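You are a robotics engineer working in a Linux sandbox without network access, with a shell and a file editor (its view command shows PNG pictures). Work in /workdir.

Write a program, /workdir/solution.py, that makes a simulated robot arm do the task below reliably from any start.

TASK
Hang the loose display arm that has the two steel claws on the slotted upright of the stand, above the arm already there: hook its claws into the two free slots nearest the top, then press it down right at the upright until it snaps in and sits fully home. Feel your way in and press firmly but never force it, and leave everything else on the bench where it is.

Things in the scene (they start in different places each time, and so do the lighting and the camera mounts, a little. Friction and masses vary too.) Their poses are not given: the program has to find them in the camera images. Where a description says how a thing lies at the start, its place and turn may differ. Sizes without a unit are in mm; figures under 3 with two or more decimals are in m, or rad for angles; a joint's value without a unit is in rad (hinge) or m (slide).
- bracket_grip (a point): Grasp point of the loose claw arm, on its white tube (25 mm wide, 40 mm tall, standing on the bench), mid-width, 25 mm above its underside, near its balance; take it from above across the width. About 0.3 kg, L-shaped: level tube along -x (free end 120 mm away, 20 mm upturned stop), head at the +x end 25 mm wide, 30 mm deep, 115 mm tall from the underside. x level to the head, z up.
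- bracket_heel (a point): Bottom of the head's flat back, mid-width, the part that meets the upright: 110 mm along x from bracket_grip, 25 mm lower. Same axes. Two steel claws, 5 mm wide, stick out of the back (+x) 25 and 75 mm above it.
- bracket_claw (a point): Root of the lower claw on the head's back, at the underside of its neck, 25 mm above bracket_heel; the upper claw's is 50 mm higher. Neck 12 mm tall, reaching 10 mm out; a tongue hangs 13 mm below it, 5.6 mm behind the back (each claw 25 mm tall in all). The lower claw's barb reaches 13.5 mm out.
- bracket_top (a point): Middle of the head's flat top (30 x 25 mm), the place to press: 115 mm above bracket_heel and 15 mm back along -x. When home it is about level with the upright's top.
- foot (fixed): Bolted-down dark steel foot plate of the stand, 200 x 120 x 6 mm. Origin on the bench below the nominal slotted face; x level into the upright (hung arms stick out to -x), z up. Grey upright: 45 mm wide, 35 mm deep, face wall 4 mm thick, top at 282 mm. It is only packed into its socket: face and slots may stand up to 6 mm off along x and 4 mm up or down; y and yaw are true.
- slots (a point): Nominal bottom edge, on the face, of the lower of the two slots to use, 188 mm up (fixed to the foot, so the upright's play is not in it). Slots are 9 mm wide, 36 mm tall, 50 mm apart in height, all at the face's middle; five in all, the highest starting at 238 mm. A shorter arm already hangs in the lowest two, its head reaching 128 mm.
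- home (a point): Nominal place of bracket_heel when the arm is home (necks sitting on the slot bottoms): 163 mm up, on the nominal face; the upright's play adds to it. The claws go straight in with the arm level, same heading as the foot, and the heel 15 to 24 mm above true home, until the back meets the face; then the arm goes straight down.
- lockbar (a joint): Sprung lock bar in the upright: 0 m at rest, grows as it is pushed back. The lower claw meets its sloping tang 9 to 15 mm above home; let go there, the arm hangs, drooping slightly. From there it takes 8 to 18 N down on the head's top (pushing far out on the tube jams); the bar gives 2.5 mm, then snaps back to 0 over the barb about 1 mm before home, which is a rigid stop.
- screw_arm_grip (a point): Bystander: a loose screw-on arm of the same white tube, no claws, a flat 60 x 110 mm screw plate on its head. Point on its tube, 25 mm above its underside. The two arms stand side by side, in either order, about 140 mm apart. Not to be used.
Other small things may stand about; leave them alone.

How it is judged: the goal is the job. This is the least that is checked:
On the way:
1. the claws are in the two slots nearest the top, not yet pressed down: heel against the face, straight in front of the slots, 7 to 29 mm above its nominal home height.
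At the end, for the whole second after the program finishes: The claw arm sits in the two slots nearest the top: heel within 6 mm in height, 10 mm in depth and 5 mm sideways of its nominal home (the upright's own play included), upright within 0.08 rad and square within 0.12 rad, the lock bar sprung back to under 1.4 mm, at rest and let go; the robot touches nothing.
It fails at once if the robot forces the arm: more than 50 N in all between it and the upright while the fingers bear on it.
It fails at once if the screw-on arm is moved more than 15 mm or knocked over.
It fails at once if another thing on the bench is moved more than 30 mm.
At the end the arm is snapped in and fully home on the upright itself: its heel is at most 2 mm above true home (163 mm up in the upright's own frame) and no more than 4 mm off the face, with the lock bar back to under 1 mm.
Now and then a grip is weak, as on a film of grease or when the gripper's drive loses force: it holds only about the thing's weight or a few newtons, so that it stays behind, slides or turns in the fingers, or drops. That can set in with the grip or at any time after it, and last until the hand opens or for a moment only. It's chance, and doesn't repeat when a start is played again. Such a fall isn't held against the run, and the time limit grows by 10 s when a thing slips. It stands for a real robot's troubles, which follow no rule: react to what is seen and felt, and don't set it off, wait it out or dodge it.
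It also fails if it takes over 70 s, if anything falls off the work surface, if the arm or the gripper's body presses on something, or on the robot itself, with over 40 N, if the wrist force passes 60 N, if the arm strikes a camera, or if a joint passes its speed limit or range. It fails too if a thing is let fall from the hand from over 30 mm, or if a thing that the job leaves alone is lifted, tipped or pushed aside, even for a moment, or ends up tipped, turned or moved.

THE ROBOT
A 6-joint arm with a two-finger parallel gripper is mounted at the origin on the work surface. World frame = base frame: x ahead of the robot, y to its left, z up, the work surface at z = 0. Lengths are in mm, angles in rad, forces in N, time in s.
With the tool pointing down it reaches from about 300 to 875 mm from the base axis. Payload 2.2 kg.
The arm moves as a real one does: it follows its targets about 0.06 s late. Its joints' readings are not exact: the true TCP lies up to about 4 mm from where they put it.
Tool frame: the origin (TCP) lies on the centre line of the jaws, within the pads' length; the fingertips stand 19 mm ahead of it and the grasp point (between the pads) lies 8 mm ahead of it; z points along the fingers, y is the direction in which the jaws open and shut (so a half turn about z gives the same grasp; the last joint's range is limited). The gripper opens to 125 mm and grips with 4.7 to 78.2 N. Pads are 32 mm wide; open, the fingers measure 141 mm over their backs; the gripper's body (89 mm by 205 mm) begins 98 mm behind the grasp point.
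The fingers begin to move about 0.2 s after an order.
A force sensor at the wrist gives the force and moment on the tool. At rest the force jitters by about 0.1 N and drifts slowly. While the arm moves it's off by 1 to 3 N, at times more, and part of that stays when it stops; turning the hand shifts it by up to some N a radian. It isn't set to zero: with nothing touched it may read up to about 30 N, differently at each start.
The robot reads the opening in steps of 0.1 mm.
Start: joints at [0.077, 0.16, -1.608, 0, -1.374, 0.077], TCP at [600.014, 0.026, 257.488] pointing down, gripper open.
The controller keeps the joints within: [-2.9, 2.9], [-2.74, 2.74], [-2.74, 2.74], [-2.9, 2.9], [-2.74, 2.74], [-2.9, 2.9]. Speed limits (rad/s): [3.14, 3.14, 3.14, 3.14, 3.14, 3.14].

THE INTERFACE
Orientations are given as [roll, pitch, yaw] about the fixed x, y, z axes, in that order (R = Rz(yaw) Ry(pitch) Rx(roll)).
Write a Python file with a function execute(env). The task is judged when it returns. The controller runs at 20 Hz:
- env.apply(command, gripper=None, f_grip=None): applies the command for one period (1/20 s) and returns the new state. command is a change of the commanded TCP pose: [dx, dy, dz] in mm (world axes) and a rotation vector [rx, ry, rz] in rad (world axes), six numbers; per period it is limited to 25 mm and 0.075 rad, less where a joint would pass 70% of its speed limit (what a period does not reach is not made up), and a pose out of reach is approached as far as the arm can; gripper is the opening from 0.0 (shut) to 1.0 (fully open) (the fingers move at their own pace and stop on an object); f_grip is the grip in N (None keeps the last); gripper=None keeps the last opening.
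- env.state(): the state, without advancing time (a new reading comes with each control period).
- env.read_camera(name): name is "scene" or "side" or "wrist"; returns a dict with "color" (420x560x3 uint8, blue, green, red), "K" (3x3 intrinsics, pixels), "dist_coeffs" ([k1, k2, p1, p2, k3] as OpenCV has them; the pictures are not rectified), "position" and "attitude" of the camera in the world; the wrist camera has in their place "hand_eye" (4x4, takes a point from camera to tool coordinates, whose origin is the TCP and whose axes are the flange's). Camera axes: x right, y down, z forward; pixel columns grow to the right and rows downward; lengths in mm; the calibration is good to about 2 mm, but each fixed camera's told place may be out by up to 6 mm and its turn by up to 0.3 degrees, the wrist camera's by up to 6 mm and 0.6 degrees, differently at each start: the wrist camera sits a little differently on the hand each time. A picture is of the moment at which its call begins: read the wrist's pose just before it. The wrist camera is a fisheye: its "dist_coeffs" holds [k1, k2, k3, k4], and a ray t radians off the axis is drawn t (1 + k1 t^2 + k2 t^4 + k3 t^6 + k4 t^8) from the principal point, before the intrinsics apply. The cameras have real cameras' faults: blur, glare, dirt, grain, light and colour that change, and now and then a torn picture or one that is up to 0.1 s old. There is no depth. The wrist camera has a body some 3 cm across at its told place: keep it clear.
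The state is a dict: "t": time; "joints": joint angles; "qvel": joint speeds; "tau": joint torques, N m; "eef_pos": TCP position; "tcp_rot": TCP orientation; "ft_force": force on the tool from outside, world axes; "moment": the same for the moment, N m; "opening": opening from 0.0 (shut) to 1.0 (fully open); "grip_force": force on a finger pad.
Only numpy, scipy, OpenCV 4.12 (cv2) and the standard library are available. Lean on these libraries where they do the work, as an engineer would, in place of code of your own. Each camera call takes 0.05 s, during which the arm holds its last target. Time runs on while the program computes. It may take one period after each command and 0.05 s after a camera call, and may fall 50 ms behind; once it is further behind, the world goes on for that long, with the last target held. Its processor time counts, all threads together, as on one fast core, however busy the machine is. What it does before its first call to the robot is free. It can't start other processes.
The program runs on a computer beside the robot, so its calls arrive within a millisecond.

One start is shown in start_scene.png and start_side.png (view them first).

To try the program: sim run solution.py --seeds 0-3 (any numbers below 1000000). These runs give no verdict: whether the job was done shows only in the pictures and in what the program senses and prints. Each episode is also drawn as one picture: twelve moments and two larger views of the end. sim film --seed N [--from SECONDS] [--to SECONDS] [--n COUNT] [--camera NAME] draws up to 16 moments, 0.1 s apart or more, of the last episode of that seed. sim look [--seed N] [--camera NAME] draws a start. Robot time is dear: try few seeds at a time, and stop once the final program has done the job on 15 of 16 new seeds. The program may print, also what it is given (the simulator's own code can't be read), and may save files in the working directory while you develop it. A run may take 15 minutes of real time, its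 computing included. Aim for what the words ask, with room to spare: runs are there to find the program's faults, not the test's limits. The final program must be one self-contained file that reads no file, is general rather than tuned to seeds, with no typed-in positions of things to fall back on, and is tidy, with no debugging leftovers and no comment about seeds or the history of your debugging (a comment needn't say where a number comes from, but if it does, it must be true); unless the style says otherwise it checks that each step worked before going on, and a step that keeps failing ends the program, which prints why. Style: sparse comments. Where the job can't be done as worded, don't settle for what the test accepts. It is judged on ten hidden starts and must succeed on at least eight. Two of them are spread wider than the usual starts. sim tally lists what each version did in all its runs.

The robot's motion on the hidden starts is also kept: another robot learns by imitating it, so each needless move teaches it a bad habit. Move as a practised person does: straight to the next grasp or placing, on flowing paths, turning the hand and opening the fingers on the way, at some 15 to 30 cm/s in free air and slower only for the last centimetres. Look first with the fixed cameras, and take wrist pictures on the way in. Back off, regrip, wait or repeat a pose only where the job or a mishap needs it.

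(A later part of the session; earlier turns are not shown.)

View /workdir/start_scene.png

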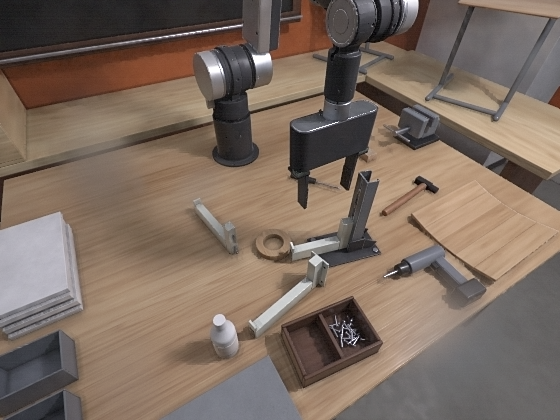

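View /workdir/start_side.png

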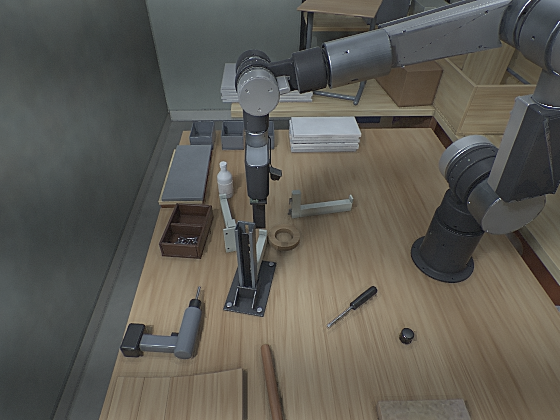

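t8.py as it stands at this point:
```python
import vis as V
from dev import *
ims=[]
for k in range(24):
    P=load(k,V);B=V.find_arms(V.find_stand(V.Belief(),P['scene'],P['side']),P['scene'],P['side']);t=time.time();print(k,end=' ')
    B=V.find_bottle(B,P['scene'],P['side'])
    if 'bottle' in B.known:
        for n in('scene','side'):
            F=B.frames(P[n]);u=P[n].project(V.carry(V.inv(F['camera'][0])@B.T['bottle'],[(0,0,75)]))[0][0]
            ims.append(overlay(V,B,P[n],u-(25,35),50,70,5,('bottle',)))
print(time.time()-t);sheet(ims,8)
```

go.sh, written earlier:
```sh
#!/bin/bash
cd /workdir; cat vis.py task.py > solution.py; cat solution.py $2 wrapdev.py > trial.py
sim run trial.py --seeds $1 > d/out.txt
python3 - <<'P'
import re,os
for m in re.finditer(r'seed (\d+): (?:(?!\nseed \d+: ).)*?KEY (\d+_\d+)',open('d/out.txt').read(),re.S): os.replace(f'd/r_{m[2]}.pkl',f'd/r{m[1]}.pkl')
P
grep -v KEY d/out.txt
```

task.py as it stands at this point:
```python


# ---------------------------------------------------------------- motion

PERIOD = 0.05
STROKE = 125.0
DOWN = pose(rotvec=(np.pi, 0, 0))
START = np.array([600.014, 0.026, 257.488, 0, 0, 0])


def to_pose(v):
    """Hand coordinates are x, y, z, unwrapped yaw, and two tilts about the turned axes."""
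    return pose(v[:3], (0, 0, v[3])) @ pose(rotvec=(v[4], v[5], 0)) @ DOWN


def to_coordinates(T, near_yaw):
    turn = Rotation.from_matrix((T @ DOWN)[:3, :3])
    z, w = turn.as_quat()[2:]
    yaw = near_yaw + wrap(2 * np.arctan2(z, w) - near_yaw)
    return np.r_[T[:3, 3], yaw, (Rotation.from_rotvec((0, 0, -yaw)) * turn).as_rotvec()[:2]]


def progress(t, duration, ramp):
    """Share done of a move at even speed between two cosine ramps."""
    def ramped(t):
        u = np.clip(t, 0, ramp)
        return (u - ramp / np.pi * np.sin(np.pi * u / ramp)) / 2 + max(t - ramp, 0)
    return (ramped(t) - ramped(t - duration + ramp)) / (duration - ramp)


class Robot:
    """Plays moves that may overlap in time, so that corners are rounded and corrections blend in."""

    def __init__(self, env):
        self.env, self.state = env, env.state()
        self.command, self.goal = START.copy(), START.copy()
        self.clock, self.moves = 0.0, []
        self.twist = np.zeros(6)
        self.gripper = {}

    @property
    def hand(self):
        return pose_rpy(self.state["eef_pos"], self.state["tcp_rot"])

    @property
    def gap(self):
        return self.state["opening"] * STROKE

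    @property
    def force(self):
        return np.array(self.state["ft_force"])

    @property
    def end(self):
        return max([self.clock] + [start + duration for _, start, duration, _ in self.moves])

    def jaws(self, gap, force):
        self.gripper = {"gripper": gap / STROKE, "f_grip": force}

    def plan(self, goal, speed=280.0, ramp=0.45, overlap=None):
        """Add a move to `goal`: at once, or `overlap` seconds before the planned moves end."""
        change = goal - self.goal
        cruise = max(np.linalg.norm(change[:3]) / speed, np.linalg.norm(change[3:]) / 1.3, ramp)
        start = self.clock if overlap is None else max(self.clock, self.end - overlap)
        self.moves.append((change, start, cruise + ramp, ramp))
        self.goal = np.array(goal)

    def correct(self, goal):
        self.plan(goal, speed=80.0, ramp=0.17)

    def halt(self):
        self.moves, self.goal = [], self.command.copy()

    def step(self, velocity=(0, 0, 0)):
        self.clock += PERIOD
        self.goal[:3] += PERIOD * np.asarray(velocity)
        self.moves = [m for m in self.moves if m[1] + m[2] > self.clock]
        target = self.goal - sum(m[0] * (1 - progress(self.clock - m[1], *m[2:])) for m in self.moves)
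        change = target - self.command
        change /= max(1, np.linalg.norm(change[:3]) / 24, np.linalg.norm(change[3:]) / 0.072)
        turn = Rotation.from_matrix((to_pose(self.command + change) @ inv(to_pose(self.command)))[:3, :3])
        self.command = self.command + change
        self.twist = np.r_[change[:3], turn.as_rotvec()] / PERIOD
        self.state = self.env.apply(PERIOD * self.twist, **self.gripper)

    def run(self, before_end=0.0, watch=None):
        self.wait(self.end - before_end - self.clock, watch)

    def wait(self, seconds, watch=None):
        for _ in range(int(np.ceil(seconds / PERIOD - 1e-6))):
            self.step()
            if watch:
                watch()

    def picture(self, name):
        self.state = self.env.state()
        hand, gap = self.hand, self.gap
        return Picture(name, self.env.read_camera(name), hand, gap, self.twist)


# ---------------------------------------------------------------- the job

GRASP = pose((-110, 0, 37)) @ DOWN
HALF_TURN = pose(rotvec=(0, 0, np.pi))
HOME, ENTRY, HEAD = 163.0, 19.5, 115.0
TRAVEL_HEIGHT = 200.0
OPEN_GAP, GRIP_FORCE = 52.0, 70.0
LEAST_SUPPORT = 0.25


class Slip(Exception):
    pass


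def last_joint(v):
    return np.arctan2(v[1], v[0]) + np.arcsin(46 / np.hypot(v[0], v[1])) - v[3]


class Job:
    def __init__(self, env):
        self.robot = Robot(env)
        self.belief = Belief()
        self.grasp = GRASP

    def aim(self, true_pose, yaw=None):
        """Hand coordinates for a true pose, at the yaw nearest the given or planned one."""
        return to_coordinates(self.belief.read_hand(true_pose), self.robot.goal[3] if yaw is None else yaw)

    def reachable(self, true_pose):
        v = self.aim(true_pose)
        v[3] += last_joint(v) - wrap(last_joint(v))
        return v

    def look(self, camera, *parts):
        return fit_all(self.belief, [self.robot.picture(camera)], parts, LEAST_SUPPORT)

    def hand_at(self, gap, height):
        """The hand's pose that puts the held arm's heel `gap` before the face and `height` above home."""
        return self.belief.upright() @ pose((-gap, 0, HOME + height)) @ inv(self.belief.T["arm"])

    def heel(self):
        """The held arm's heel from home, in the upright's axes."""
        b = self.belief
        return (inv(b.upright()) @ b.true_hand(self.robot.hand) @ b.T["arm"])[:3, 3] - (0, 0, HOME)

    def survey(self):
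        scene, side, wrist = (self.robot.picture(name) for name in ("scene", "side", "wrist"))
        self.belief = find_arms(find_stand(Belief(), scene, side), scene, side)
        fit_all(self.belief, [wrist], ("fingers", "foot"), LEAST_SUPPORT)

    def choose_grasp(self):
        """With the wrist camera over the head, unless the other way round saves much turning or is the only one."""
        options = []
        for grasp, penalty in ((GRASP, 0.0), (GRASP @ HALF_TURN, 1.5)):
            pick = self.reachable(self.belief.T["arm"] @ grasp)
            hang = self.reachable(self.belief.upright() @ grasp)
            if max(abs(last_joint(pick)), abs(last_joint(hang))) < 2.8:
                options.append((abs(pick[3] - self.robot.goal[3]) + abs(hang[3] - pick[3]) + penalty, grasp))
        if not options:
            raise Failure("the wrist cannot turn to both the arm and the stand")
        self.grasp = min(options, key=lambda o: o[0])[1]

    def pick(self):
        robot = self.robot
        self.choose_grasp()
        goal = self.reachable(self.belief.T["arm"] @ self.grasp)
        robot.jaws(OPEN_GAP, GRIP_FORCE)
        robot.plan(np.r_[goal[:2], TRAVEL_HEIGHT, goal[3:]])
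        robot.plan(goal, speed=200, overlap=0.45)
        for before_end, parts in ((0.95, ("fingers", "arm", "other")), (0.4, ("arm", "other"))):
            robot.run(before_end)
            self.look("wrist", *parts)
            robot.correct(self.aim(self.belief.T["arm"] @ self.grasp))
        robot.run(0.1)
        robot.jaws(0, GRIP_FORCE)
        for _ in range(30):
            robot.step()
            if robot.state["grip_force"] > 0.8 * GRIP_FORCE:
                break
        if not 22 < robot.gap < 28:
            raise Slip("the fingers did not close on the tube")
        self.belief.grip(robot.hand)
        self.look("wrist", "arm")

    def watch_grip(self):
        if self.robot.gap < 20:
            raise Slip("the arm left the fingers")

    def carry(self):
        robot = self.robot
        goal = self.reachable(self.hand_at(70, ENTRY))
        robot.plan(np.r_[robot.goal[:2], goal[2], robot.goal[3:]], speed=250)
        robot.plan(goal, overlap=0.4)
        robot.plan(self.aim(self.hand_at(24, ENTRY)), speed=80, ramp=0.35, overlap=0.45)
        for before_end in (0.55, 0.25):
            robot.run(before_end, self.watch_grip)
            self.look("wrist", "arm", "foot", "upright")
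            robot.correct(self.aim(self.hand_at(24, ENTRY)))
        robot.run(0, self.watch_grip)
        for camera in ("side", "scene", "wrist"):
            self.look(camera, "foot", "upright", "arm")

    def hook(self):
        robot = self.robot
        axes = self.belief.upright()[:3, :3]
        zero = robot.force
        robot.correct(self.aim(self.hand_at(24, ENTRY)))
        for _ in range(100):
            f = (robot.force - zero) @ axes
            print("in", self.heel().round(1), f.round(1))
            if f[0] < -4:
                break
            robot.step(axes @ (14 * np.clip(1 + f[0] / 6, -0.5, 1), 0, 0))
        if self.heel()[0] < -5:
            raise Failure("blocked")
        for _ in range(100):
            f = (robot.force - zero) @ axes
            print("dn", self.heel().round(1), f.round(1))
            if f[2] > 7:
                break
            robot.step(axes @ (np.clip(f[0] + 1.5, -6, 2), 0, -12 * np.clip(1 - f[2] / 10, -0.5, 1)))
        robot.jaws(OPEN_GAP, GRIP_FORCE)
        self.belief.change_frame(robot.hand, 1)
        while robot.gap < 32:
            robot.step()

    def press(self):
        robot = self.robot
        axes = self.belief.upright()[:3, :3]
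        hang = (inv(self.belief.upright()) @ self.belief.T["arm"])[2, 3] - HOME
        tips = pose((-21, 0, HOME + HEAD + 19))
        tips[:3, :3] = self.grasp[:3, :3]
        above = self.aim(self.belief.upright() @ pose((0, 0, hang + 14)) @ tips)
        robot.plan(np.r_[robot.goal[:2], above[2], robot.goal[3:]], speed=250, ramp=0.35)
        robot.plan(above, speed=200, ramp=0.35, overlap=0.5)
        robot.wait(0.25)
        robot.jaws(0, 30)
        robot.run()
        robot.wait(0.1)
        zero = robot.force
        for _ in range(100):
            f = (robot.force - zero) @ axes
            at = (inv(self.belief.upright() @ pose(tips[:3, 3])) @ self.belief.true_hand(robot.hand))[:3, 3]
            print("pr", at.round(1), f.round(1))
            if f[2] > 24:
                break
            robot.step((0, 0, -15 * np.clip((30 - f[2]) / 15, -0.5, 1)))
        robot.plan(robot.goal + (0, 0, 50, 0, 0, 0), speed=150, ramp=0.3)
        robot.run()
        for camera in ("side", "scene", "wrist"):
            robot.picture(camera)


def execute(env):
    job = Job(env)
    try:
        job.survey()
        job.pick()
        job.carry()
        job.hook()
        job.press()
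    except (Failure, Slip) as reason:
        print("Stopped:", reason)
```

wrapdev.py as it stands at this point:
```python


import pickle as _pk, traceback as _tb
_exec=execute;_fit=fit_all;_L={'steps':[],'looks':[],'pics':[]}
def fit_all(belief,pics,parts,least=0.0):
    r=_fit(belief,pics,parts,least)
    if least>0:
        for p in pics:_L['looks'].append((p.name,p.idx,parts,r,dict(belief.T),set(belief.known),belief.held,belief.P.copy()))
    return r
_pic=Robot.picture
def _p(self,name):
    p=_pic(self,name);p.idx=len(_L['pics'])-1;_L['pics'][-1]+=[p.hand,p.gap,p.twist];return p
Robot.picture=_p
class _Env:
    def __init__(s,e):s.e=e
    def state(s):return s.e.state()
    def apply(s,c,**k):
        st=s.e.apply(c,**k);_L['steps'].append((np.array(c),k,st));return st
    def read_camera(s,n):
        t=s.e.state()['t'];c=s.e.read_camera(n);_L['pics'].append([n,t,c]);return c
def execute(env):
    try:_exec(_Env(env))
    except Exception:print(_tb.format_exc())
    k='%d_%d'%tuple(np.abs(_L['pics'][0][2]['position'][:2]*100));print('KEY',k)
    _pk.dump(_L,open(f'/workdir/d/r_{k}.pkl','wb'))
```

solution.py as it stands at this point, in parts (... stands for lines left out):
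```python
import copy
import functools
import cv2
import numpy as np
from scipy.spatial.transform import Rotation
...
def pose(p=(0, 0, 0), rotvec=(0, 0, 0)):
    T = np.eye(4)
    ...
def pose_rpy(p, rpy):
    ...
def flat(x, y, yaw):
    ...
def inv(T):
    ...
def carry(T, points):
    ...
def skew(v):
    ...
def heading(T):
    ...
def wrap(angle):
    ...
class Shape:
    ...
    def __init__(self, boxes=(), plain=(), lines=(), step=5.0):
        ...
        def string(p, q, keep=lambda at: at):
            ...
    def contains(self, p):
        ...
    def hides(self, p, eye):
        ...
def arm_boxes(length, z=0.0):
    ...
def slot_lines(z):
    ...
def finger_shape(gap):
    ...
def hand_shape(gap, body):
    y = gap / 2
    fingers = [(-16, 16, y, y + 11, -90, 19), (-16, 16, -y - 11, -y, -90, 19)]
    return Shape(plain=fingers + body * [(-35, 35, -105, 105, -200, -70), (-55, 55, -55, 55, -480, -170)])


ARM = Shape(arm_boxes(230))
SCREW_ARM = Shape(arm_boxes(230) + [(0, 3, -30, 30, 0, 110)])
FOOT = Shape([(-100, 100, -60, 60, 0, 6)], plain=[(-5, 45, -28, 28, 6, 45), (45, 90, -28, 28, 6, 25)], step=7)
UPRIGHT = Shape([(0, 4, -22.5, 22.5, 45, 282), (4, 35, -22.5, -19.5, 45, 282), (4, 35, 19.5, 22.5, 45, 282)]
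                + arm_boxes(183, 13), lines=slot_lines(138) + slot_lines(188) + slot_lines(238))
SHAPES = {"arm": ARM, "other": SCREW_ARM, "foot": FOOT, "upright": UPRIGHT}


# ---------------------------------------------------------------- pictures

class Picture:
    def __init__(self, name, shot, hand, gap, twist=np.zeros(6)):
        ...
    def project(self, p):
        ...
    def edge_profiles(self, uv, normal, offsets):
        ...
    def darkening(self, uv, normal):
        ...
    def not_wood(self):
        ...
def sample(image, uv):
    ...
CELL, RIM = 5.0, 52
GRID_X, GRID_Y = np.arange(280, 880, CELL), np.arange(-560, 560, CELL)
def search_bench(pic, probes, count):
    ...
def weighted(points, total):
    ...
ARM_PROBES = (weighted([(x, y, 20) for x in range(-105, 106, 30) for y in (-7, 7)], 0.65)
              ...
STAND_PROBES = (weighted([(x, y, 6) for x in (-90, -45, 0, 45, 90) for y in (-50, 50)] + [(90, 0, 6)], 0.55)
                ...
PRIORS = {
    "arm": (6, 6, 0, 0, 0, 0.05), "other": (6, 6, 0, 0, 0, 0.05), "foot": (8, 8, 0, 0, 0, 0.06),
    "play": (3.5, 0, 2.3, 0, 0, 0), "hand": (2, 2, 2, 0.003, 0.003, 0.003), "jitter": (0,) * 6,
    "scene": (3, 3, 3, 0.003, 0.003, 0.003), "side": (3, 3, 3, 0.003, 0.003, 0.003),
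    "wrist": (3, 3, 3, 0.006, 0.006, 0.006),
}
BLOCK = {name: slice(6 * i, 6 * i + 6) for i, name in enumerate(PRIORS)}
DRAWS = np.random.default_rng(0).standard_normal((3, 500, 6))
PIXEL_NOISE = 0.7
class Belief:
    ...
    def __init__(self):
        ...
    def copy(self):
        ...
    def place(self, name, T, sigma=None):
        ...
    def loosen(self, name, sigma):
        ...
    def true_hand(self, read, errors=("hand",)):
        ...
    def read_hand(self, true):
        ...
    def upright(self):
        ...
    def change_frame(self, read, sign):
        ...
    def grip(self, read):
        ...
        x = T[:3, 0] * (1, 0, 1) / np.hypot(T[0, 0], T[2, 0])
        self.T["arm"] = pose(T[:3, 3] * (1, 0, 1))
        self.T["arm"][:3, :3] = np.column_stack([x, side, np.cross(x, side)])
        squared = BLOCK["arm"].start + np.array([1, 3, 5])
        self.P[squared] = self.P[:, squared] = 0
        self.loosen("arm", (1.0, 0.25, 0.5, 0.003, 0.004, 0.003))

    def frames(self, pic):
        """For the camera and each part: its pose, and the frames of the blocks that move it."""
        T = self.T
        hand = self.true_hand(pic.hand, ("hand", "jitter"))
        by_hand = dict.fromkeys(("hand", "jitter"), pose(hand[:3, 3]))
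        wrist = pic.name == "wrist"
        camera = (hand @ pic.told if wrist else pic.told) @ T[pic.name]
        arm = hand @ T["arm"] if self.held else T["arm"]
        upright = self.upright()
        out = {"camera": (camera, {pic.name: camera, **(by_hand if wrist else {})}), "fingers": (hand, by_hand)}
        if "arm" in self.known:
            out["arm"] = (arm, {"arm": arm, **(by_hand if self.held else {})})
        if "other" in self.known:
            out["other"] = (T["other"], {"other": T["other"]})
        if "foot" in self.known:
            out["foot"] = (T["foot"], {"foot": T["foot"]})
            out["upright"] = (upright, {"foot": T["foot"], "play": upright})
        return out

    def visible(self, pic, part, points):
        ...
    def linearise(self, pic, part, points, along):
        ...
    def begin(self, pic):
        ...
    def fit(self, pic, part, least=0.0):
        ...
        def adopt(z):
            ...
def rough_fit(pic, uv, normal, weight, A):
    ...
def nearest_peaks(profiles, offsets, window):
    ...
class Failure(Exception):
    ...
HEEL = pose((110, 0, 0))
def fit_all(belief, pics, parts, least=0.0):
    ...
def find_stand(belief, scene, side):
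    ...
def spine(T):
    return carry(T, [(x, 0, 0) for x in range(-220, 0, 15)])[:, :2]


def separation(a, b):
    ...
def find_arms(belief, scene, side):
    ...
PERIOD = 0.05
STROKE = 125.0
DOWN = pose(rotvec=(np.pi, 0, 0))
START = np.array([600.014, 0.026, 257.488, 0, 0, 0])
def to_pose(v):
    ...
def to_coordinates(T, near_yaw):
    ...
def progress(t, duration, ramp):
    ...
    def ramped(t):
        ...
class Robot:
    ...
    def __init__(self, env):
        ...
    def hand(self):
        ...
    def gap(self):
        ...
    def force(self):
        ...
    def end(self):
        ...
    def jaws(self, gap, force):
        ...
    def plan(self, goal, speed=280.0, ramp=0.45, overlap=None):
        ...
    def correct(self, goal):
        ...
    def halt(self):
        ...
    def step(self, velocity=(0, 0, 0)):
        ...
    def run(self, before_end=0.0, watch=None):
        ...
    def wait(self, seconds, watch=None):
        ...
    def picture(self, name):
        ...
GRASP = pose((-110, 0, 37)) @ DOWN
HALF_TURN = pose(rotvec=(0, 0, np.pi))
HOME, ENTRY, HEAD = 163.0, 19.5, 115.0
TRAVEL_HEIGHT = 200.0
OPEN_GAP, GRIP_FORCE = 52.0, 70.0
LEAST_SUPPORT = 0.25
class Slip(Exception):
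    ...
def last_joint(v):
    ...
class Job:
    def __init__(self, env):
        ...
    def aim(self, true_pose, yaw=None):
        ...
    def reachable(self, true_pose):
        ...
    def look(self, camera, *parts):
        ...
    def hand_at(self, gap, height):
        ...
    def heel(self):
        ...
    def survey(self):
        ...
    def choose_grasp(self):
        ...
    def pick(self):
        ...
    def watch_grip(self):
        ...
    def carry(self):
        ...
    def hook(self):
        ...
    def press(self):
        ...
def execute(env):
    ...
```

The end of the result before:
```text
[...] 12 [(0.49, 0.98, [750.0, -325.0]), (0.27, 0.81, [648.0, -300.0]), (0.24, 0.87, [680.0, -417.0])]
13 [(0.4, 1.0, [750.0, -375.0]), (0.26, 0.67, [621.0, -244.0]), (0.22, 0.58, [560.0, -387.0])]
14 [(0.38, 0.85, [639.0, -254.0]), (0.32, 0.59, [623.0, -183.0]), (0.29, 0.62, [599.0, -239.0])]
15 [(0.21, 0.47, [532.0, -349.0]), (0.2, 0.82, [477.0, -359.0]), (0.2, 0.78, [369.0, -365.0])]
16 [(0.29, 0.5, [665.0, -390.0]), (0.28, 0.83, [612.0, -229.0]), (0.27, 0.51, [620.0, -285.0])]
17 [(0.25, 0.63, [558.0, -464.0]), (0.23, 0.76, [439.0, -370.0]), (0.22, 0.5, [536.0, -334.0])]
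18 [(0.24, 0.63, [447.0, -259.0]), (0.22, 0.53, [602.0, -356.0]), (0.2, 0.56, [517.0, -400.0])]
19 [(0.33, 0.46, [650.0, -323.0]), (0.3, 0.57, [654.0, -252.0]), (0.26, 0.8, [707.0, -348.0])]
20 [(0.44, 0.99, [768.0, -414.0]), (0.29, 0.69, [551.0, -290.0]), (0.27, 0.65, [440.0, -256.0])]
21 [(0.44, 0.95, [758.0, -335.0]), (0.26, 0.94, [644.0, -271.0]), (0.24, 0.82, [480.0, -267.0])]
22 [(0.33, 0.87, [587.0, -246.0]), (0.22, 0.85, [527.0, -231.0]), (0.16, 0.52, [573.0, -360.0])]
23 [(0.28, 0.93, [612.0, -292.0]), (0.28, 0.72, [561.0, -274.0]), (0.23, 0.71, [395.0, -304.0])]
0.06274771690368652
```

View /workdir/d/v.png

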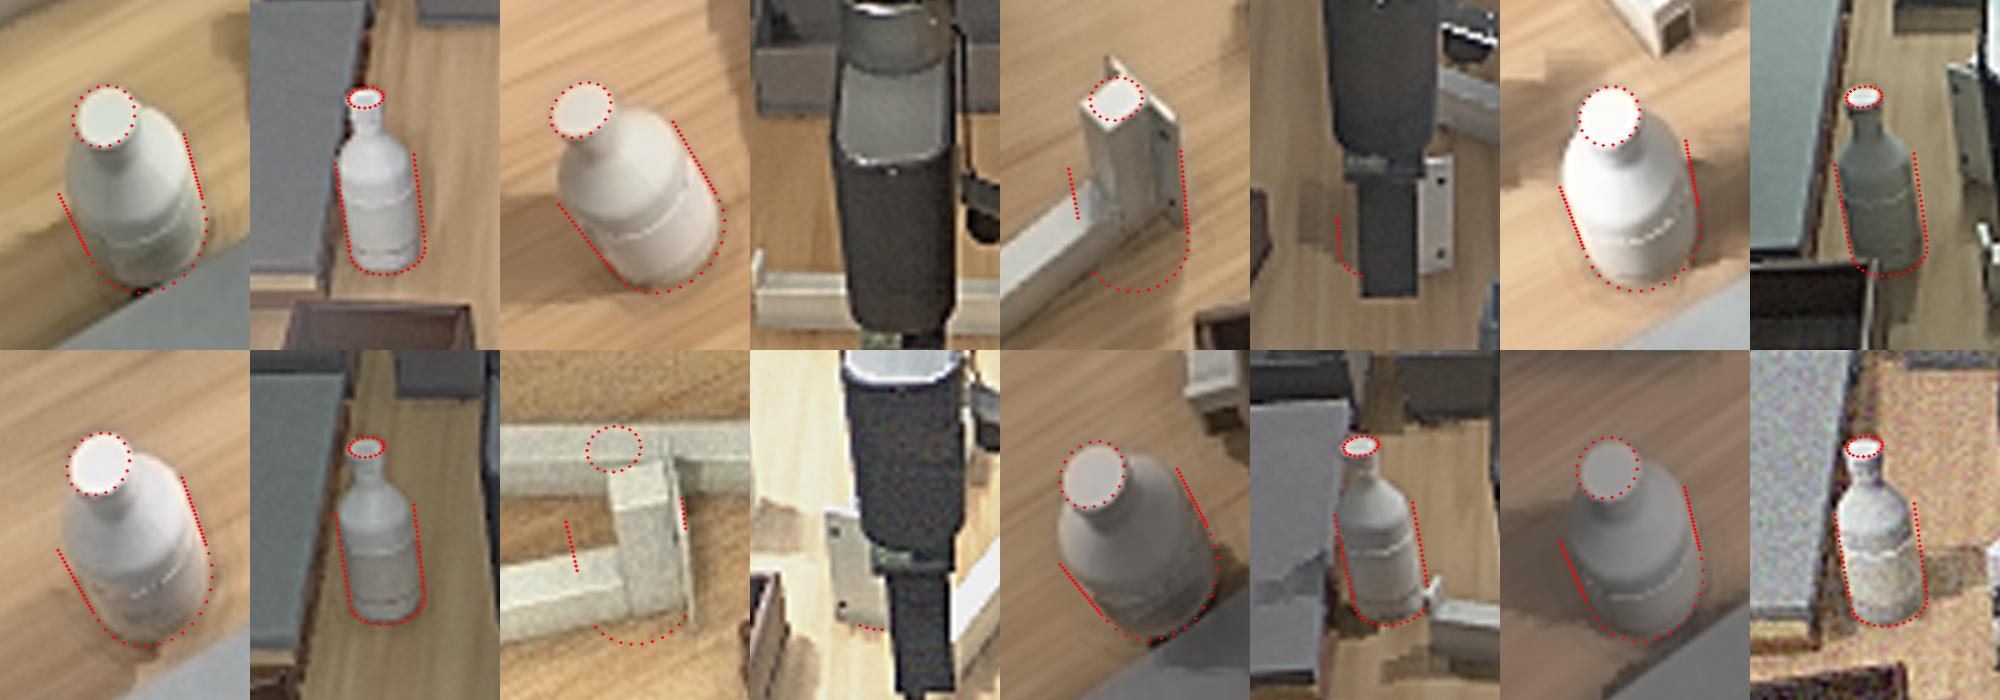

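```bash
cd /workdir; python3 - <<'E'
s=open('vis.py').read()
s=s.replace("ring(30, 3, sides), ring(30, 95, sides)","ring(28.5, 3, sides), ring(28.5, 88, sides)").replace("ring(13.5, 150","ring(13, 150").replace("ring(30, 1,","ring(28.5, 1,")
s=s.replace("> 190] = -1","> 240] = -1")
s=s.replace('''BOTTLE_PROBES, 6, turns=1, near=carry(belief.T["arm"], (-110, 0, 0))):
''','''BOTTLE_PROBES, 8, turns=1, near=carry(belief.T["arm"], (-110, 0, 0))):
        if min(np.linalg.norm(spine(belief.T[name]) - (x, y), axis=1).min() for name in ("arm", "other")) < 45:
            continue
''')
s=s.replace('''trials.append((fit_all(trial, (scene, side), ("bottle",)), score, trial))''','''trials.append((fit_all(trial, (scene, side), ("bottle",)) + 0.3 * score, trial))''')
a=s.index("    print([(round(float(t[0])")
s=s[:a]+'''    print(sorted([round(float(t[0]), 2) for t in trials])[::-1])
    return max(trials + [(0.57, belief)], key=lambda t: t[0])[1]
'''
s=s.replace("range(-220, 0, 15)","range(-225, 1, 15)")
open('vis.py','w').write(s)
E
python3 t8.py;  sed -i '/print(sorted/d' vis.py
```

```text
0 [0.75]
1 [0.8, 0.48, 0.38]
2 [0.84, 0.41, 0.35]
3 [0.79, 0.41]
4 [0.31]
5 [0.32]
6 [0.85]
7 [0.88]
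8 [0.76, 0.31]
9 [0.68, 0.37, 0.21]
10 []
11 []
12 [0.91, 0.4]
13 [0.83, 0.32]
14 [0.9]
15 []
16 [0.87]
17 []
18 []
19 []
20 [0.86, 0.43, 0.35, 0.31]
21 [0.83, 0.47, 0.44, 0.4]
22 []
23 [0.49]
0.019737958908081055
```

```bash
cd /workdir; python3 - <<'E'
s=open('task.py').read()
s=s[:s.index("# ---------------------------------------------------------------- the job")]
a=s.index("    def halt(self)")
s=s[:a]+'''    def brake(self):
        self.moves, self.goal = [], self.command.copy()
        self.moves.append((self.rate * 0.1, self.clock - 0.2, 0.4, 0.2))
        self.goal += self.rate * 0.1
        self.moves[0] = (self.rate * 0.2, self.clock - 0.2, 0.4, 0.2)
        self.run()

    def step(self, velocity=(0, 0, 0)):
        span, self.span = self.span, PERIOD
        self.clock += span
        self.goal[:3] += span * np.asarray(velocity)
        self.moves = [m for m in self.moves if m[1] + m[2] > self.clock]
        target = self.goal - sum(m[0] * (1 - progress(self.clock - m[1], *m[2:])) for m in self.moves)
        change = target - self.command
        change /= max(1, np.linalg.norm(change[:3]) / 24, np.linalg.norm(change[3:]) / 0.072)
        turn = Rotation.from_matrix((to_pose(self.command + change) @ inv(to_pose(self.command)))[:3, :3])
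        self.command, self.rate = self.command + change, change / span
        self.state = self.env.apply(np.r_[change[:3], turn.as_rotvec()], **self.gripper)

    def run(self, before_end=0.0, watch=None):
        self.wait(self.end - before_end - self.clock, watch)

    def wait(self, seconds, watch=None):
        for _ in range(int(np.ceil(seconds / PERIOD - 1e-6))):
            self.step()
            if watch:
                watch()

    def feel(self, direction, distance, speed, limit, zero):
        """Go along `direction`, yielding sideways, until the resistance reaches `limit` (True) or for `distance`."""
        direction, origin = np.asarray(direction, float), self.hand[:3, 3]
        for _ in range(int((distance / speed + 3) / PERIOD)):
            force = self.force - zero
            resistance = -force @ direction
            if resistance > limit:
                return True
            if (self.hand[:3, 3] - origin) @ direction > distance:
                break
            aside = force + resistance * direction
            give = 1.5 * aside * max(0, 1 - 3 / (np.linalg.norm(aside) + 1e-9))
            self.step(direction * speed * np.clip((limit + 4 - resistance) / 8, 0, 1) + give)
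        return False

    def pictures(self, *names):
        """A picture holds the target for a period, so on the move the steps either side of it share that time."""
        moving = bool(self.moves)
        if moving:
            self.span = 1.5 * PERIOD
            self.step()
            self.span = 1.5 * PERIOD
        pics = []
        for name in names:
            self.state = self.env.state()
            twist = np.r_[self.rate[:3], 0, 0, self.rate[3]] * moving
            pics.append(Picture(name, self.env.read_camera(name), self.hand, self.gap, twist))
        return pics
'''
s=s.replace('''        self.moves, self.goal = [], self.command.copy()
        self.moves.append((self.rate * 0.1, self.clock - 0.2, 0.4, 0.2))
        self.goal += self.rate * 0.1
        self.moves[0] = (self.rate * 0.2, self.clock - 0.2, 0.4, 0.2)
''','''        """Drop the planned moves and ease out of the present one."""
        self.moves = [(self.rate * 0.2, self.clock - 0.2, 0.4, 0.2)]
        self.goal = self.command + self.rate * 0.1
''')
s=s.replace("self.clock, self.moves = 0.0, []\n        self.twist = np.zeros(6)","self.clock, self.span, self.moves = 0.0, PERIOD, []\n        self.rate = np.zeros(6)")
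s+='''

# ---------------------------------------------------------------- the job

HALF_TURN = pose(rotvec=(0, 0, np.pi))
HOME, ENTRY, HEAD, STANDOFF = 163.0, 19.5, 115.0, 24.0
TRAVEL_HEIGHT = 200.0
OPEN_GAP, GRIP_FORCE = 46.0, 70.0
LEAST_SUPPORT = 0.25
ALL_CAMERAS = ("side", "scene", "wrist")
ENTRY_OFFSETS = ((0, 0), (0, 0), (3, 0), (-3, 0), (0, -4), (0, 4), (6, 0), (-6, 0))
# Half sizes and lowest z, in tool axes, of the fingers, their carriages and the body.
HAND_OUTLINE = np.array([(16, OPEN_GAP / 2 + 10, 19), (18, OPEN_GAP / 2 + 50, -80), (45, 103, -90)])


class Mishap(Exception):
    """Something went wrong that letting go, looking and starting over may mend."""


def last_joint(v):
    return np.arctan2(v[1], v[0]) + np.arcsin(46 / np.hypot(v[0], v[1])) - v[3]


def clearance(hand, points):
    p = carry(inv(hand), points)[:, None]
    outside = np.concatenate([np.abs(p[..., :2]), p[..., 2:]], -1) - HAND_OUTLINE
    return np.linalg.norm(np.maximum(outside, 0), axis=2).min()


def lean(T):
    return np.arccos(min(abs(T[2, 2]), 1))


class Job:
    def __init__(self, env):
        self.robot = Robot(env)
        self.belief = Belief()
        self.grasp = self.stood = self.picked_at = None
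        self.hold_support = 0.0

    def run(self):
        self.survey()
        hung = False
        for _ in range(5):
            try:
                if not hung:
                    self.pick()
                    self.carry()
                    self.hook()
                return self.press()
            except Mishap as mishap:
                print("Mishap:", mishap)
                self.let_go()
                hung = self.find_again()
        raise Failure("too many mishaps")

    def aim(self, true_pose):
        return to_coordinates(self.belief.read_hand(true_pose), self.robot.goal[3])

    def reachable(self, true_pose):
        """As aim, but with the yaw wound so that the last joint is within half a turn of its middle."""
        v = self.aim(true_pose)
        v[3] += last_joint(v) - wrap(last_joint(v))
        return v

    def look(self, cameras, *parts):
        return fit_all(self.belief, self.robot.pictures(*cameras), parts, LEAST_SUPPORT)

    def hand_at(self, gap, side=0.0, up=0.0):
        """The hand's pose that holds the arm at entry height, `gap` before the face."""
        return self.belief.upright() @ pose((-gap, side, HOME + ENTRY + up)) @ inv(self.belief.T["arm"])

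    def from_home(self):
        b = self.belief
        arm = b.true_hand(self.robot.hand) @ b.T["arm"] if b.held else b.T["arm"]
        return inv(b.upright() @ pose((0, 0, HOME))) @ arm

    def is_hooked(self):
        T = self.from_home()
        return abs(T[0, 3]) < 5 and abs(T[1, 3]) < 5 and -5 < T[2, 3] < 15 and lean(T) < 0.15

    def survey(self):
        for tries_left in (2, 1, 0):
            scene, side, wrist = self.robot.pictures("scene", "side", "wrist")
            try:
                belief = find_arms(find_stand(Belief(), scene, side), scene, side)
                break
            except Failure:
                if not tries_left:
                    raise
        self.belief = find_bottle(belief, scene, side)
        fit_all(self.belief, [wrist], ("fingers", "foot"), LEAST_SUPPORT)

    def obstacles(self):
        b = self.belief
        points = [carry(b.T["other"], SCREW_ARM.points), carry(b.upright(), UPRIGHT.points)]
        if "bottle" in b.known:
            points.append(carry(b.T["bottle"], BOTTLE_POINTS))
        return np.vstack(points)

    def choose_grasp(self):
        """As near the balance as leaves room for the hand; the camera over the head unless that costs much turning."""
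        arm, obstacles = self.belief.T["arm"], self.obstacles()
        grasps = [pose((shift - 110, 0, 37)) @ DOWN for shift in sorted(range(-70, 51, 5), key=abs)]
        rooms = [min(clearance(arm @ grasp, obstacles), 9) for grasp in grasps]
        if max(rooms) <= 0:
            raise Failure("there is no room for the hand at the arm")
        facing = grasps[int(np.argmax(rooms))]
        options = []
        for grasp, penalty in ((facing, 0.0), (facing @ HALF_TURN, 1.5)):
            pick, hang = self.reachable(arm @ grasp), self.reachable(self.belief.upright() @ grasp)
            if max(abs(last_joint(pick)), abs(last_joint(hang))) < 2.8:
                options.append((abs(pick[3] - self.robot.goal[3]) + abs(hang[3] - pick[3]) + penalty, grasp))
        if not options:
            raise Failure("the wrist cannot turn to both the arm and the stand")
        self.grasp = min(options, key=lambda o: o[0])[1]

    def travel(self, goal, speed=200.0):
        """Plan a way to `goal` that ends straight down: over everything unless it is right below."""
        robot = self.robot
        here = robot.goal
        if np.linalg.norm(goal[:2] - here[:2]) < 20 and abs(goal[3] - here[3]) < 0.2:
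            robot.plan(np.r_[goal[:2], here[2], goal[3:]], ramp=0.2)
            return robot.plan(goal, speed=speed, overlap=0.3)
        way = np.linspace(here[:2], goal[:2], 20)[4:]
        past_stand = np.linalg.norm(way - carry(self.belief.upright(), (17, 0, 0))[:2], axis=1).min() < 110
        height = 330.0 if past_stand else TRAVEL_HEIGHT + 20 * self.belief.held
        if here[2] < height - 10:
            robot.plan(np.r_[here[:2], height, here[3:]])
        robot.plan(np.r_[goal[:2], height, goal[3:]], overlap=0.35)
        robot.plan(goal, speed=speed, overlap=0.45)

    def pick(self):
        robot = self.robot
        self.choose_grasp()
        robot.jaws(OPEN_GAP, GRIP_FORCE)
        self.travel(self.reachable(self.belief.T["arm"] @ self.grasp))
        for before_end, parts in ((1.0, ("fingers", "arm", "other")), (0.5, ("arm", "other"))):
            robot.run(before_end)
            self.look(["wrist"], *parts)
            robot.correct(self.aim(self.belief.T["arm"] @ self.grasp))
        robot.run(0.1)
        self.stood, self.picked_at = self.belief.T["arm"], robot.goal.copy()
        self.close()
        self.belief.grip(robot.hand)
        self.hold_support = self.look(["wrist"], "arm")

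    def close(self, width=25.0):
        robot = self.robot
        robot.jaws(0, GRIP_FORCE)
        for _ in range(20):
            robot.step()
            if robot.state["grip_force"] > 0.8 * GRIP_FORCE:
                break
        else:
            raise Mishap("the grip does not build up")
        if abs(robot.gap - width) > 3:
            raise Mishap("the fingers did not close on the arm")

    def watch_hold(self):
        if self.robot.gap < 20:
            raise Mishap("the arm left the fingers")

    def watch_lift(self):
        self.watch_hold()
        if self.robot.state["grip_force"] < 0.4 * GRIP_FORCE:
            raise Mishap("the grip went weak")

    def slipped(self, cameras, *parts):
        """Look at the given parts and the held arm; True if the arm is no longer where it was in the fingers."""
        pics = self.robot.pictures(*cameras)
        if parts:
            fit_all(self.belief, pics, parts, LEAST_SUPPORT)
        firm, loose = self.belief.copy(), self.belief.slackened(0.0)
        firm_support, loose_support = (fit_all(b, pics, ("arm",), LEAST_SUPPORT) for b in (firm, loose))
        moved = np.linalg.norm(carry(loose.T["arm"], ARM_ENDS) - carry(firm.T["arm"], ARM_ENDS), axis=1).max()
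        print("hold %.2f %.2f %.2f %.1f" % (self.hold_support, firm_support, loose_support, moved))
        if (loose_support > firm_support + 0.08 and moved > 2.5) or firm_support < min(self.hold_support - 0.2, 0.3):
            return True
        self.belief = firm
        return False

    def measure_hold(self):
        """Find the arm afresh in the fingers after a slip."""
        self.robot.brake()
        self.watch_hold()
        pics = self.robot.pictures(*ALL_CAMERAS)
        trials = [self.belief.slackened(pitch) for pitch in np.arange(-0.36, 0.37, 0.12)]
        supports = [fit_all(trial, pics, ("arm",)) for trial in trials]
        if max(supports) < 0.3:
            raise Mishap("the arm has turned far in the fingers")
        self.belief = trials[int(np.argmax(supports))]
        print("The arm has shifted in the fingers; going on with its new place.")

    def carry(self):
        robot = self.robot
        goal = self.reachable(self.hand_at(75))
        robot.plan(np.r_[robot.goal[:2], goal[2], robot.goal[3:]], speed=250)
        for seconds in (0.3, 0.2):
            robot.wait(seconds, self.watch_lift)
            if self.slipped(["wrist"]):
                raise Mishap("the arm slid in the fingers")
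        robot.plan(goal, overlap=0.4)
        robot.plan(self.aim(self.hand_at(STANDOFF)), speed=90, ramp=0.35, overlap=0.45)
        robot.run(0.6, self.watch_hold)
        if self.slipped(["wrist"], "foot", "upright"):
            self.measure_hold()
        robot.correct(self.aim(self.hand_at(STANDOFF)))
        robot.run(0, self.watch_hold)

    def hook(self):
        robot = self.robot
        for side, up in ENTRY_OFFSETS:
            if self.slipped(ALL_CAMERAS, "foot", "upright"):
                self.measure_hold()
            robot.correct(self.aim(self.hand_at(STANDOFF, side, up)))
            robot.run(0.3, self.watch_hold)
            inward, _, upward = self.belief.upright()[:3, :3].T
            zero = robot.force
            robot.feel(inward, 5 - self.from_home()[0, 3], 20, 4.5, zero)
            print("in", self.from_home()[:3, 3].round(1), (robot.force - zero).round(1))
            self.watch_hold()
            if self.from_home()[0, 3] > -5:
                robot.goal[:3] -= inward * ((robot.goal[:3] - robot.hand[:3, 3]) @ inward - 0.3)
                if self.lower(zero):
                    break
                robot.feel(upward, ENTRY - self.from_home()[2, 3], 20, 8, zero)
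            if robot.feel(-inward, STANDOFF - 2 + self.from_home()[0, 3], 35, 10, zero):
                break  # it will not come away, so the claws have caught
            robot.wait(0.1, self.watch_hold)
        else:
            raise Mishap("the claws do not find the slots")
        self.open()

    def lower(self, zero):
        """Bring the entered claws down onto the lock bar's tang."""
        for _ in range(2):
            self.robot.feel((0, 0, -1), self.from_home()[2, 3] - 9.5, 20, 8, zero)
            print("dn", self.from_home()[:3, 3].round(1), (self.robot.force - zero).round(1))
            self.watch_hold()
            if self.slipped(["wrist", "scene"]):
                self.measure_hold()
            if self.is_hooked():
                return True
        return False

    def open(self):
        robot = self.robot
        robot.jaws(OPEN_GAP, GRIP_FORCE)
        if self.belief.held:
            self.belief.change_frame(robot.hand, 1)
        for _ in range(20):
            robot.step()
            if 28 < robot.gap < OPEN_GAP + 5:
                return
        raise Failure("the fingers do not open")

    def press(self):
        """Press with the shut fingertips on the head's top, their front edge 5 mm short of the upright."""
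        robot = self.robot
        for force in (22, 28, 28):
            tips = pose((-21, 0, HOME + HEAD + 19))
            tips[:3, :3] = self.grasp[:3, :3]
            home = self.aim(self.belief.upright() @ tips)
            above = home + (0, 0, max(self.from_home()[2, 3], 0) + 12, 0, 0, 0)
            robot.plan(np.r_[robot.goal[:2], above[2], robot.goal[3:]], speed=250, ramp=0.35)
            clear_at = robot.end - 0.35
            robot.plan(above, speed=200, ramp=0.35, overlap=0.45)
            robot.wait(clear_at - robot.clock)
            robot.jaws(0, 30)
            robot.run()
            stopped = robot.feel((0, 0, -1), above[2] - home[2] + 6, 25, force, robot.force)
            felt = robot.hand[2, 3] - home[2]
            robot.plan(np.r_[robot.goal[:2], home[2] + 45, robot.goal[3:]], speed=150, ramp=0.3)
            robot.run()
            if not stopped or not self.see_hanging(np.clip(felt, 0, 12)):
                raise Mishap("the arm is not on the upright")
            print("press %.1f" % felt, self.from_home()[:3, 3].round(1), round(lean(self.from_home()), 3))
            if (felt + self.from_home()[2, 3]) / 2 < 1.8:
                return
        raise Failure("the arm does not go fully home")

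    def see_hanging(self, height):
        trial = self.belief.copy()
        trial.place("arm", trial.upright() @ pose((0, 0, HOME + height)), (1.5, 1.5, 4, 0.01, 0.025, 0.025))
        pics = self.robot.pictures(*ALL_CAMERAS)
        fit_all(trial, pics, ("foot", "upright"), LEAST_SUPPORT)
        support = fit_all(trial, pics, ("arm",), LEAST_SUPPORT)
        print("hanging %.2f" % support)
        if support > 0.33:
            self.belief = trial
        return support > 0.33

    def let_go(self):
        """Stand the arm back where it was taken if it is still in the fingers, and open them."""
        robot = self.robot
        robot.brake()
        if self.belief.held and robot.gap > 20 and not self.is_hooked():
            self.travel(self.picked_at + (0, 0, min(robot.goal[2] - self.picked_at[2], 60), 0, 0, 0))
            robot.run(0.2)
            zero = robot.force
            if robot.feel((0, 0, -1), robot.hand[2, 3] - self.picked_at[2] - 3, 60, 5, zero):
                robot.jaws(0, 6)  # a light grip lets the bench level the arm
                robot.wait(0.3)
                robot.feel((0, 0, -1), robot.hand[2, 3] - self.picked_at[2], 40, 18, zero)
            robot.brake()
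        self.open()

    def find_again(self):
        """Find the claw arm after a mishap. True if it hangs on the upright."""
        robot = self.robot
        if np.linalg.norm(robot.hand[:2, 3] - self.belief.upright()[:2, 3]) < 220 and self.see_hanging(8):
            return True
        for _ in range(3):
            pics = robot.pictures(*ALL_CAMERAS)
            belief = find_claw_arm(self.belief, pics, self.stood)
            if belief:
                self.belief = belief
                return False
            robot.plan(np.r_[robot.goal[:2], max(robot.goal[2], 330), robot.goal[3:]])
            robot.run()
        raise Failure("the claw arm is not to be found standing on the bench")


def execute(env):
    try:
        Job(env).run()
        print("The arm is hung and pressed home.")
    except Failure as failure:
        print("Stopped:", failure)
'''
open('task.py','w').write(s)
s=open('vis.py').read()
s=s.replace('''    def frames(self, pic):''','''    def slackened(self, pitch):
        """A copy in which the held arm has turned by `pitch` between the pads and may have slid and turned more."""
        twin, pads = self.copy(), pose((0, 0, 8))
        twin.T["arm"] = pads @ pose(rotvec=(0, pitch, 0)) @ inv(pads) @ self.T["arm"]
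        x, _, z = (inv(twin.T["arm"]) @ pads)[:3, 3]
        swing = 0.05 * np.array([-z, 0, x, 0, 1, 0])
        twin.loosen("arm", (4, 0, 5, 0, 0, 0))
        twin.P[BLOCK["arm"], BLOCK["arm"]] += np.outer(swing, swing)
        return twin

    def frames(self, pic):''')
s=s.replace("SHAPES = {","""ARM_ENDS = np.array([(-230, 0, 0), (0, 0, 0), (0, 0, 115)])
BOTTLE_POINTS = np.array([(r * np.cos(a), r * np.sin(a), z) for a in np.arange(16) * np.pi / 8
                          for r, z in ((29, 20), (29, 60), (29, 95), (20, 115), (14, 130), (14, 150))])
SHAPES = {""")
s+='''

def find_claw_arm(belief, pics, last_place):
    """The claw arm on the bench, where it last stood or anywhere else; None if it is not seen."""
    def attempt(T):
        trial = belief.copy()
        trial.place("arm", T, (8, 8, 0, 0, 0, 0.07))
        return fit_all(trial, pics, ("arm",)), trial

    trials = [attempt(last_place)]
    if trials[0][0] < 0.45:
        places = [flat(*place) @ HEEL for pic in pics[:2] for _, *place in search_bench(pic, ARM_PROBES, 10)]
        trials += [attempt(T) for T in places if separation(T, belief.T["other"]) > 20]
    support, best = max(trials, key=lambda t: t[0])
    print("again", [round(float(t[0]), 2) for t in trials])
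    return best if support > 0.4 else None
'''
open('vis.py','w').write(s)
w=open('wrapdev.py').read()
a=w.index("_pic=Robot");b=w.index("class _Env")
w=w[:a]+'''_pi=Picture.__init__
def _p(self,*a):
    _pi(self,*a);self.idx=len(_L['pics'])-1;_L['pics'][-1]+=[self.hand,self.gap,self.twist]
Picture.__init__=_p
'''+w[b:]
open('wrapdev.py','w').write(w)
E
./go.sh 0-3
```

```text
seed 0: ran (25.83 s, 0.33 s of it while the program computed)
  peaks (forces smoothed over 0.04 s; joint_speed as a share of its limit): {'wrist_N': 37.82, 'joint_speed': 0.28}
  printed:
    hold 0.46 0.44 0.45 1.7
    hold 0.46 0.15 0.17 0.0
    Mishap: the arm slid in the fingers
    again [0.55]
    Mishap: the grip went weak
    again [0.57]
    hold 0.49 0.45 0.44 3.2
    hold 0.49 0.14 0.15 0.0
    Mishap: the arm slid in the fingers
    again [0.55]
    hold 0.50 0.45 0.43 3.1
    hold 0.50 0.14 0.15 0.0
    Mishap: the arm slid in the fingers
    again [0.56]
    hold 0.48 0.45 0.45 3.8
    hold 0.48 0.17 0.19 0.0
    Mishap: the arm slid in the fingers
    again [0.54]
    Stopped: too many mishaps
seed 1: ran (13.92 s, 0.38 s of it while the program computed)
  peaks (forces smoothed over 0.04 s; joint_speed as a share of its limit): {'wrist_N': 26.97, 'joint_speed': 0.31}
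  printed:
    hold 0.55 0.56 0.56 1.7
    hold 0.55 0.42 0.43 1.6
    hold 0.55 0.44 0.56 4.3
    The arm has shifted in the fingers; going on with its new place.
    hold 0.55 0.57 0.57 0.2
    in [-0.9  0.  19.2] [-1.2 -5.6  2.6]
    dn [-1.3 -0.4  9.7] [-0.8 -4.3  5. ]
    hold 0.55 0.59 0.61 1.9
    hanging 0.61
    press 0.4 [-0.4 -0.  -0.8] 0.018
    The arm is hung and pressed home.
seed 2: ran (13.36 s, 0.36 s of it while the program computed)
  peaks (forces smoothed over 0.04 s; joint_speed as a share of its limit): {'wrist_N': 26.76, 'joint_speed': 0.55}
  printed:
    hold 0.51 0.54 0.56 2.3
    hold 0.51 0.66 0.68 2.0
    hold 0.51 0.63 0.64 1.8
    hold 0.51 0.60 0.62 1.6
    in [-0.7 -0.  19.3] [-1.9 -5.1  3.2]
    dn [-0.8 -0.1  9.4] [-1.2 -3.5  4.1]
    hold 0.51 0.61 0.62 0.4
    hanging 0.60
    press 0.0 [-1.2 -0.2 -1.1] 0.019
    The arm is hung and pressed home.
seed 3: ran (18.12 s, 0.37 s of it while the program computed)
  peaks (forces smoothed over 0.04 s; joint_speed as a share of its limit): {'wrist_N': 27.71, 'joint_speed': 0.56}
  printed:
    hold 0.70 0.64 0.67 8.3
    hold 0.70 0.49 0.60 10.1
    Mishap: the arm slid in the fingers
    again [0.68]
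    hold 0.70 0.69 0.69 2.3
    hold 0.70 0.60 0.61 6.3
    hold 0.70 0.44 0.47 2.6
    hold 0.70 0.49 0.50 2.5
    in [-0.1  0.3 19.1] [-0.2 -6.1 -0.5]
    dn [-1.1 -1.1  9.7] [ 0.4 -5.3  3.7]
    hold 0.70 0.48 0.48 3.3
    hanging 0.64
    press 2.7 [ 0.6 -0.4 -1.4] 0.02
    The arm is hung and pressed home.
seed 0 drawn, picture: /workdir/pics/film_34_0.png
seed 1 drawn, picture: /workdir/pics/film_34_1.png
seed 2 drawn, picture: /workdir/pics/film_34_2.png
seed 3 drawn, picture: /workdir/pics/film_34_3.png
4 run
```

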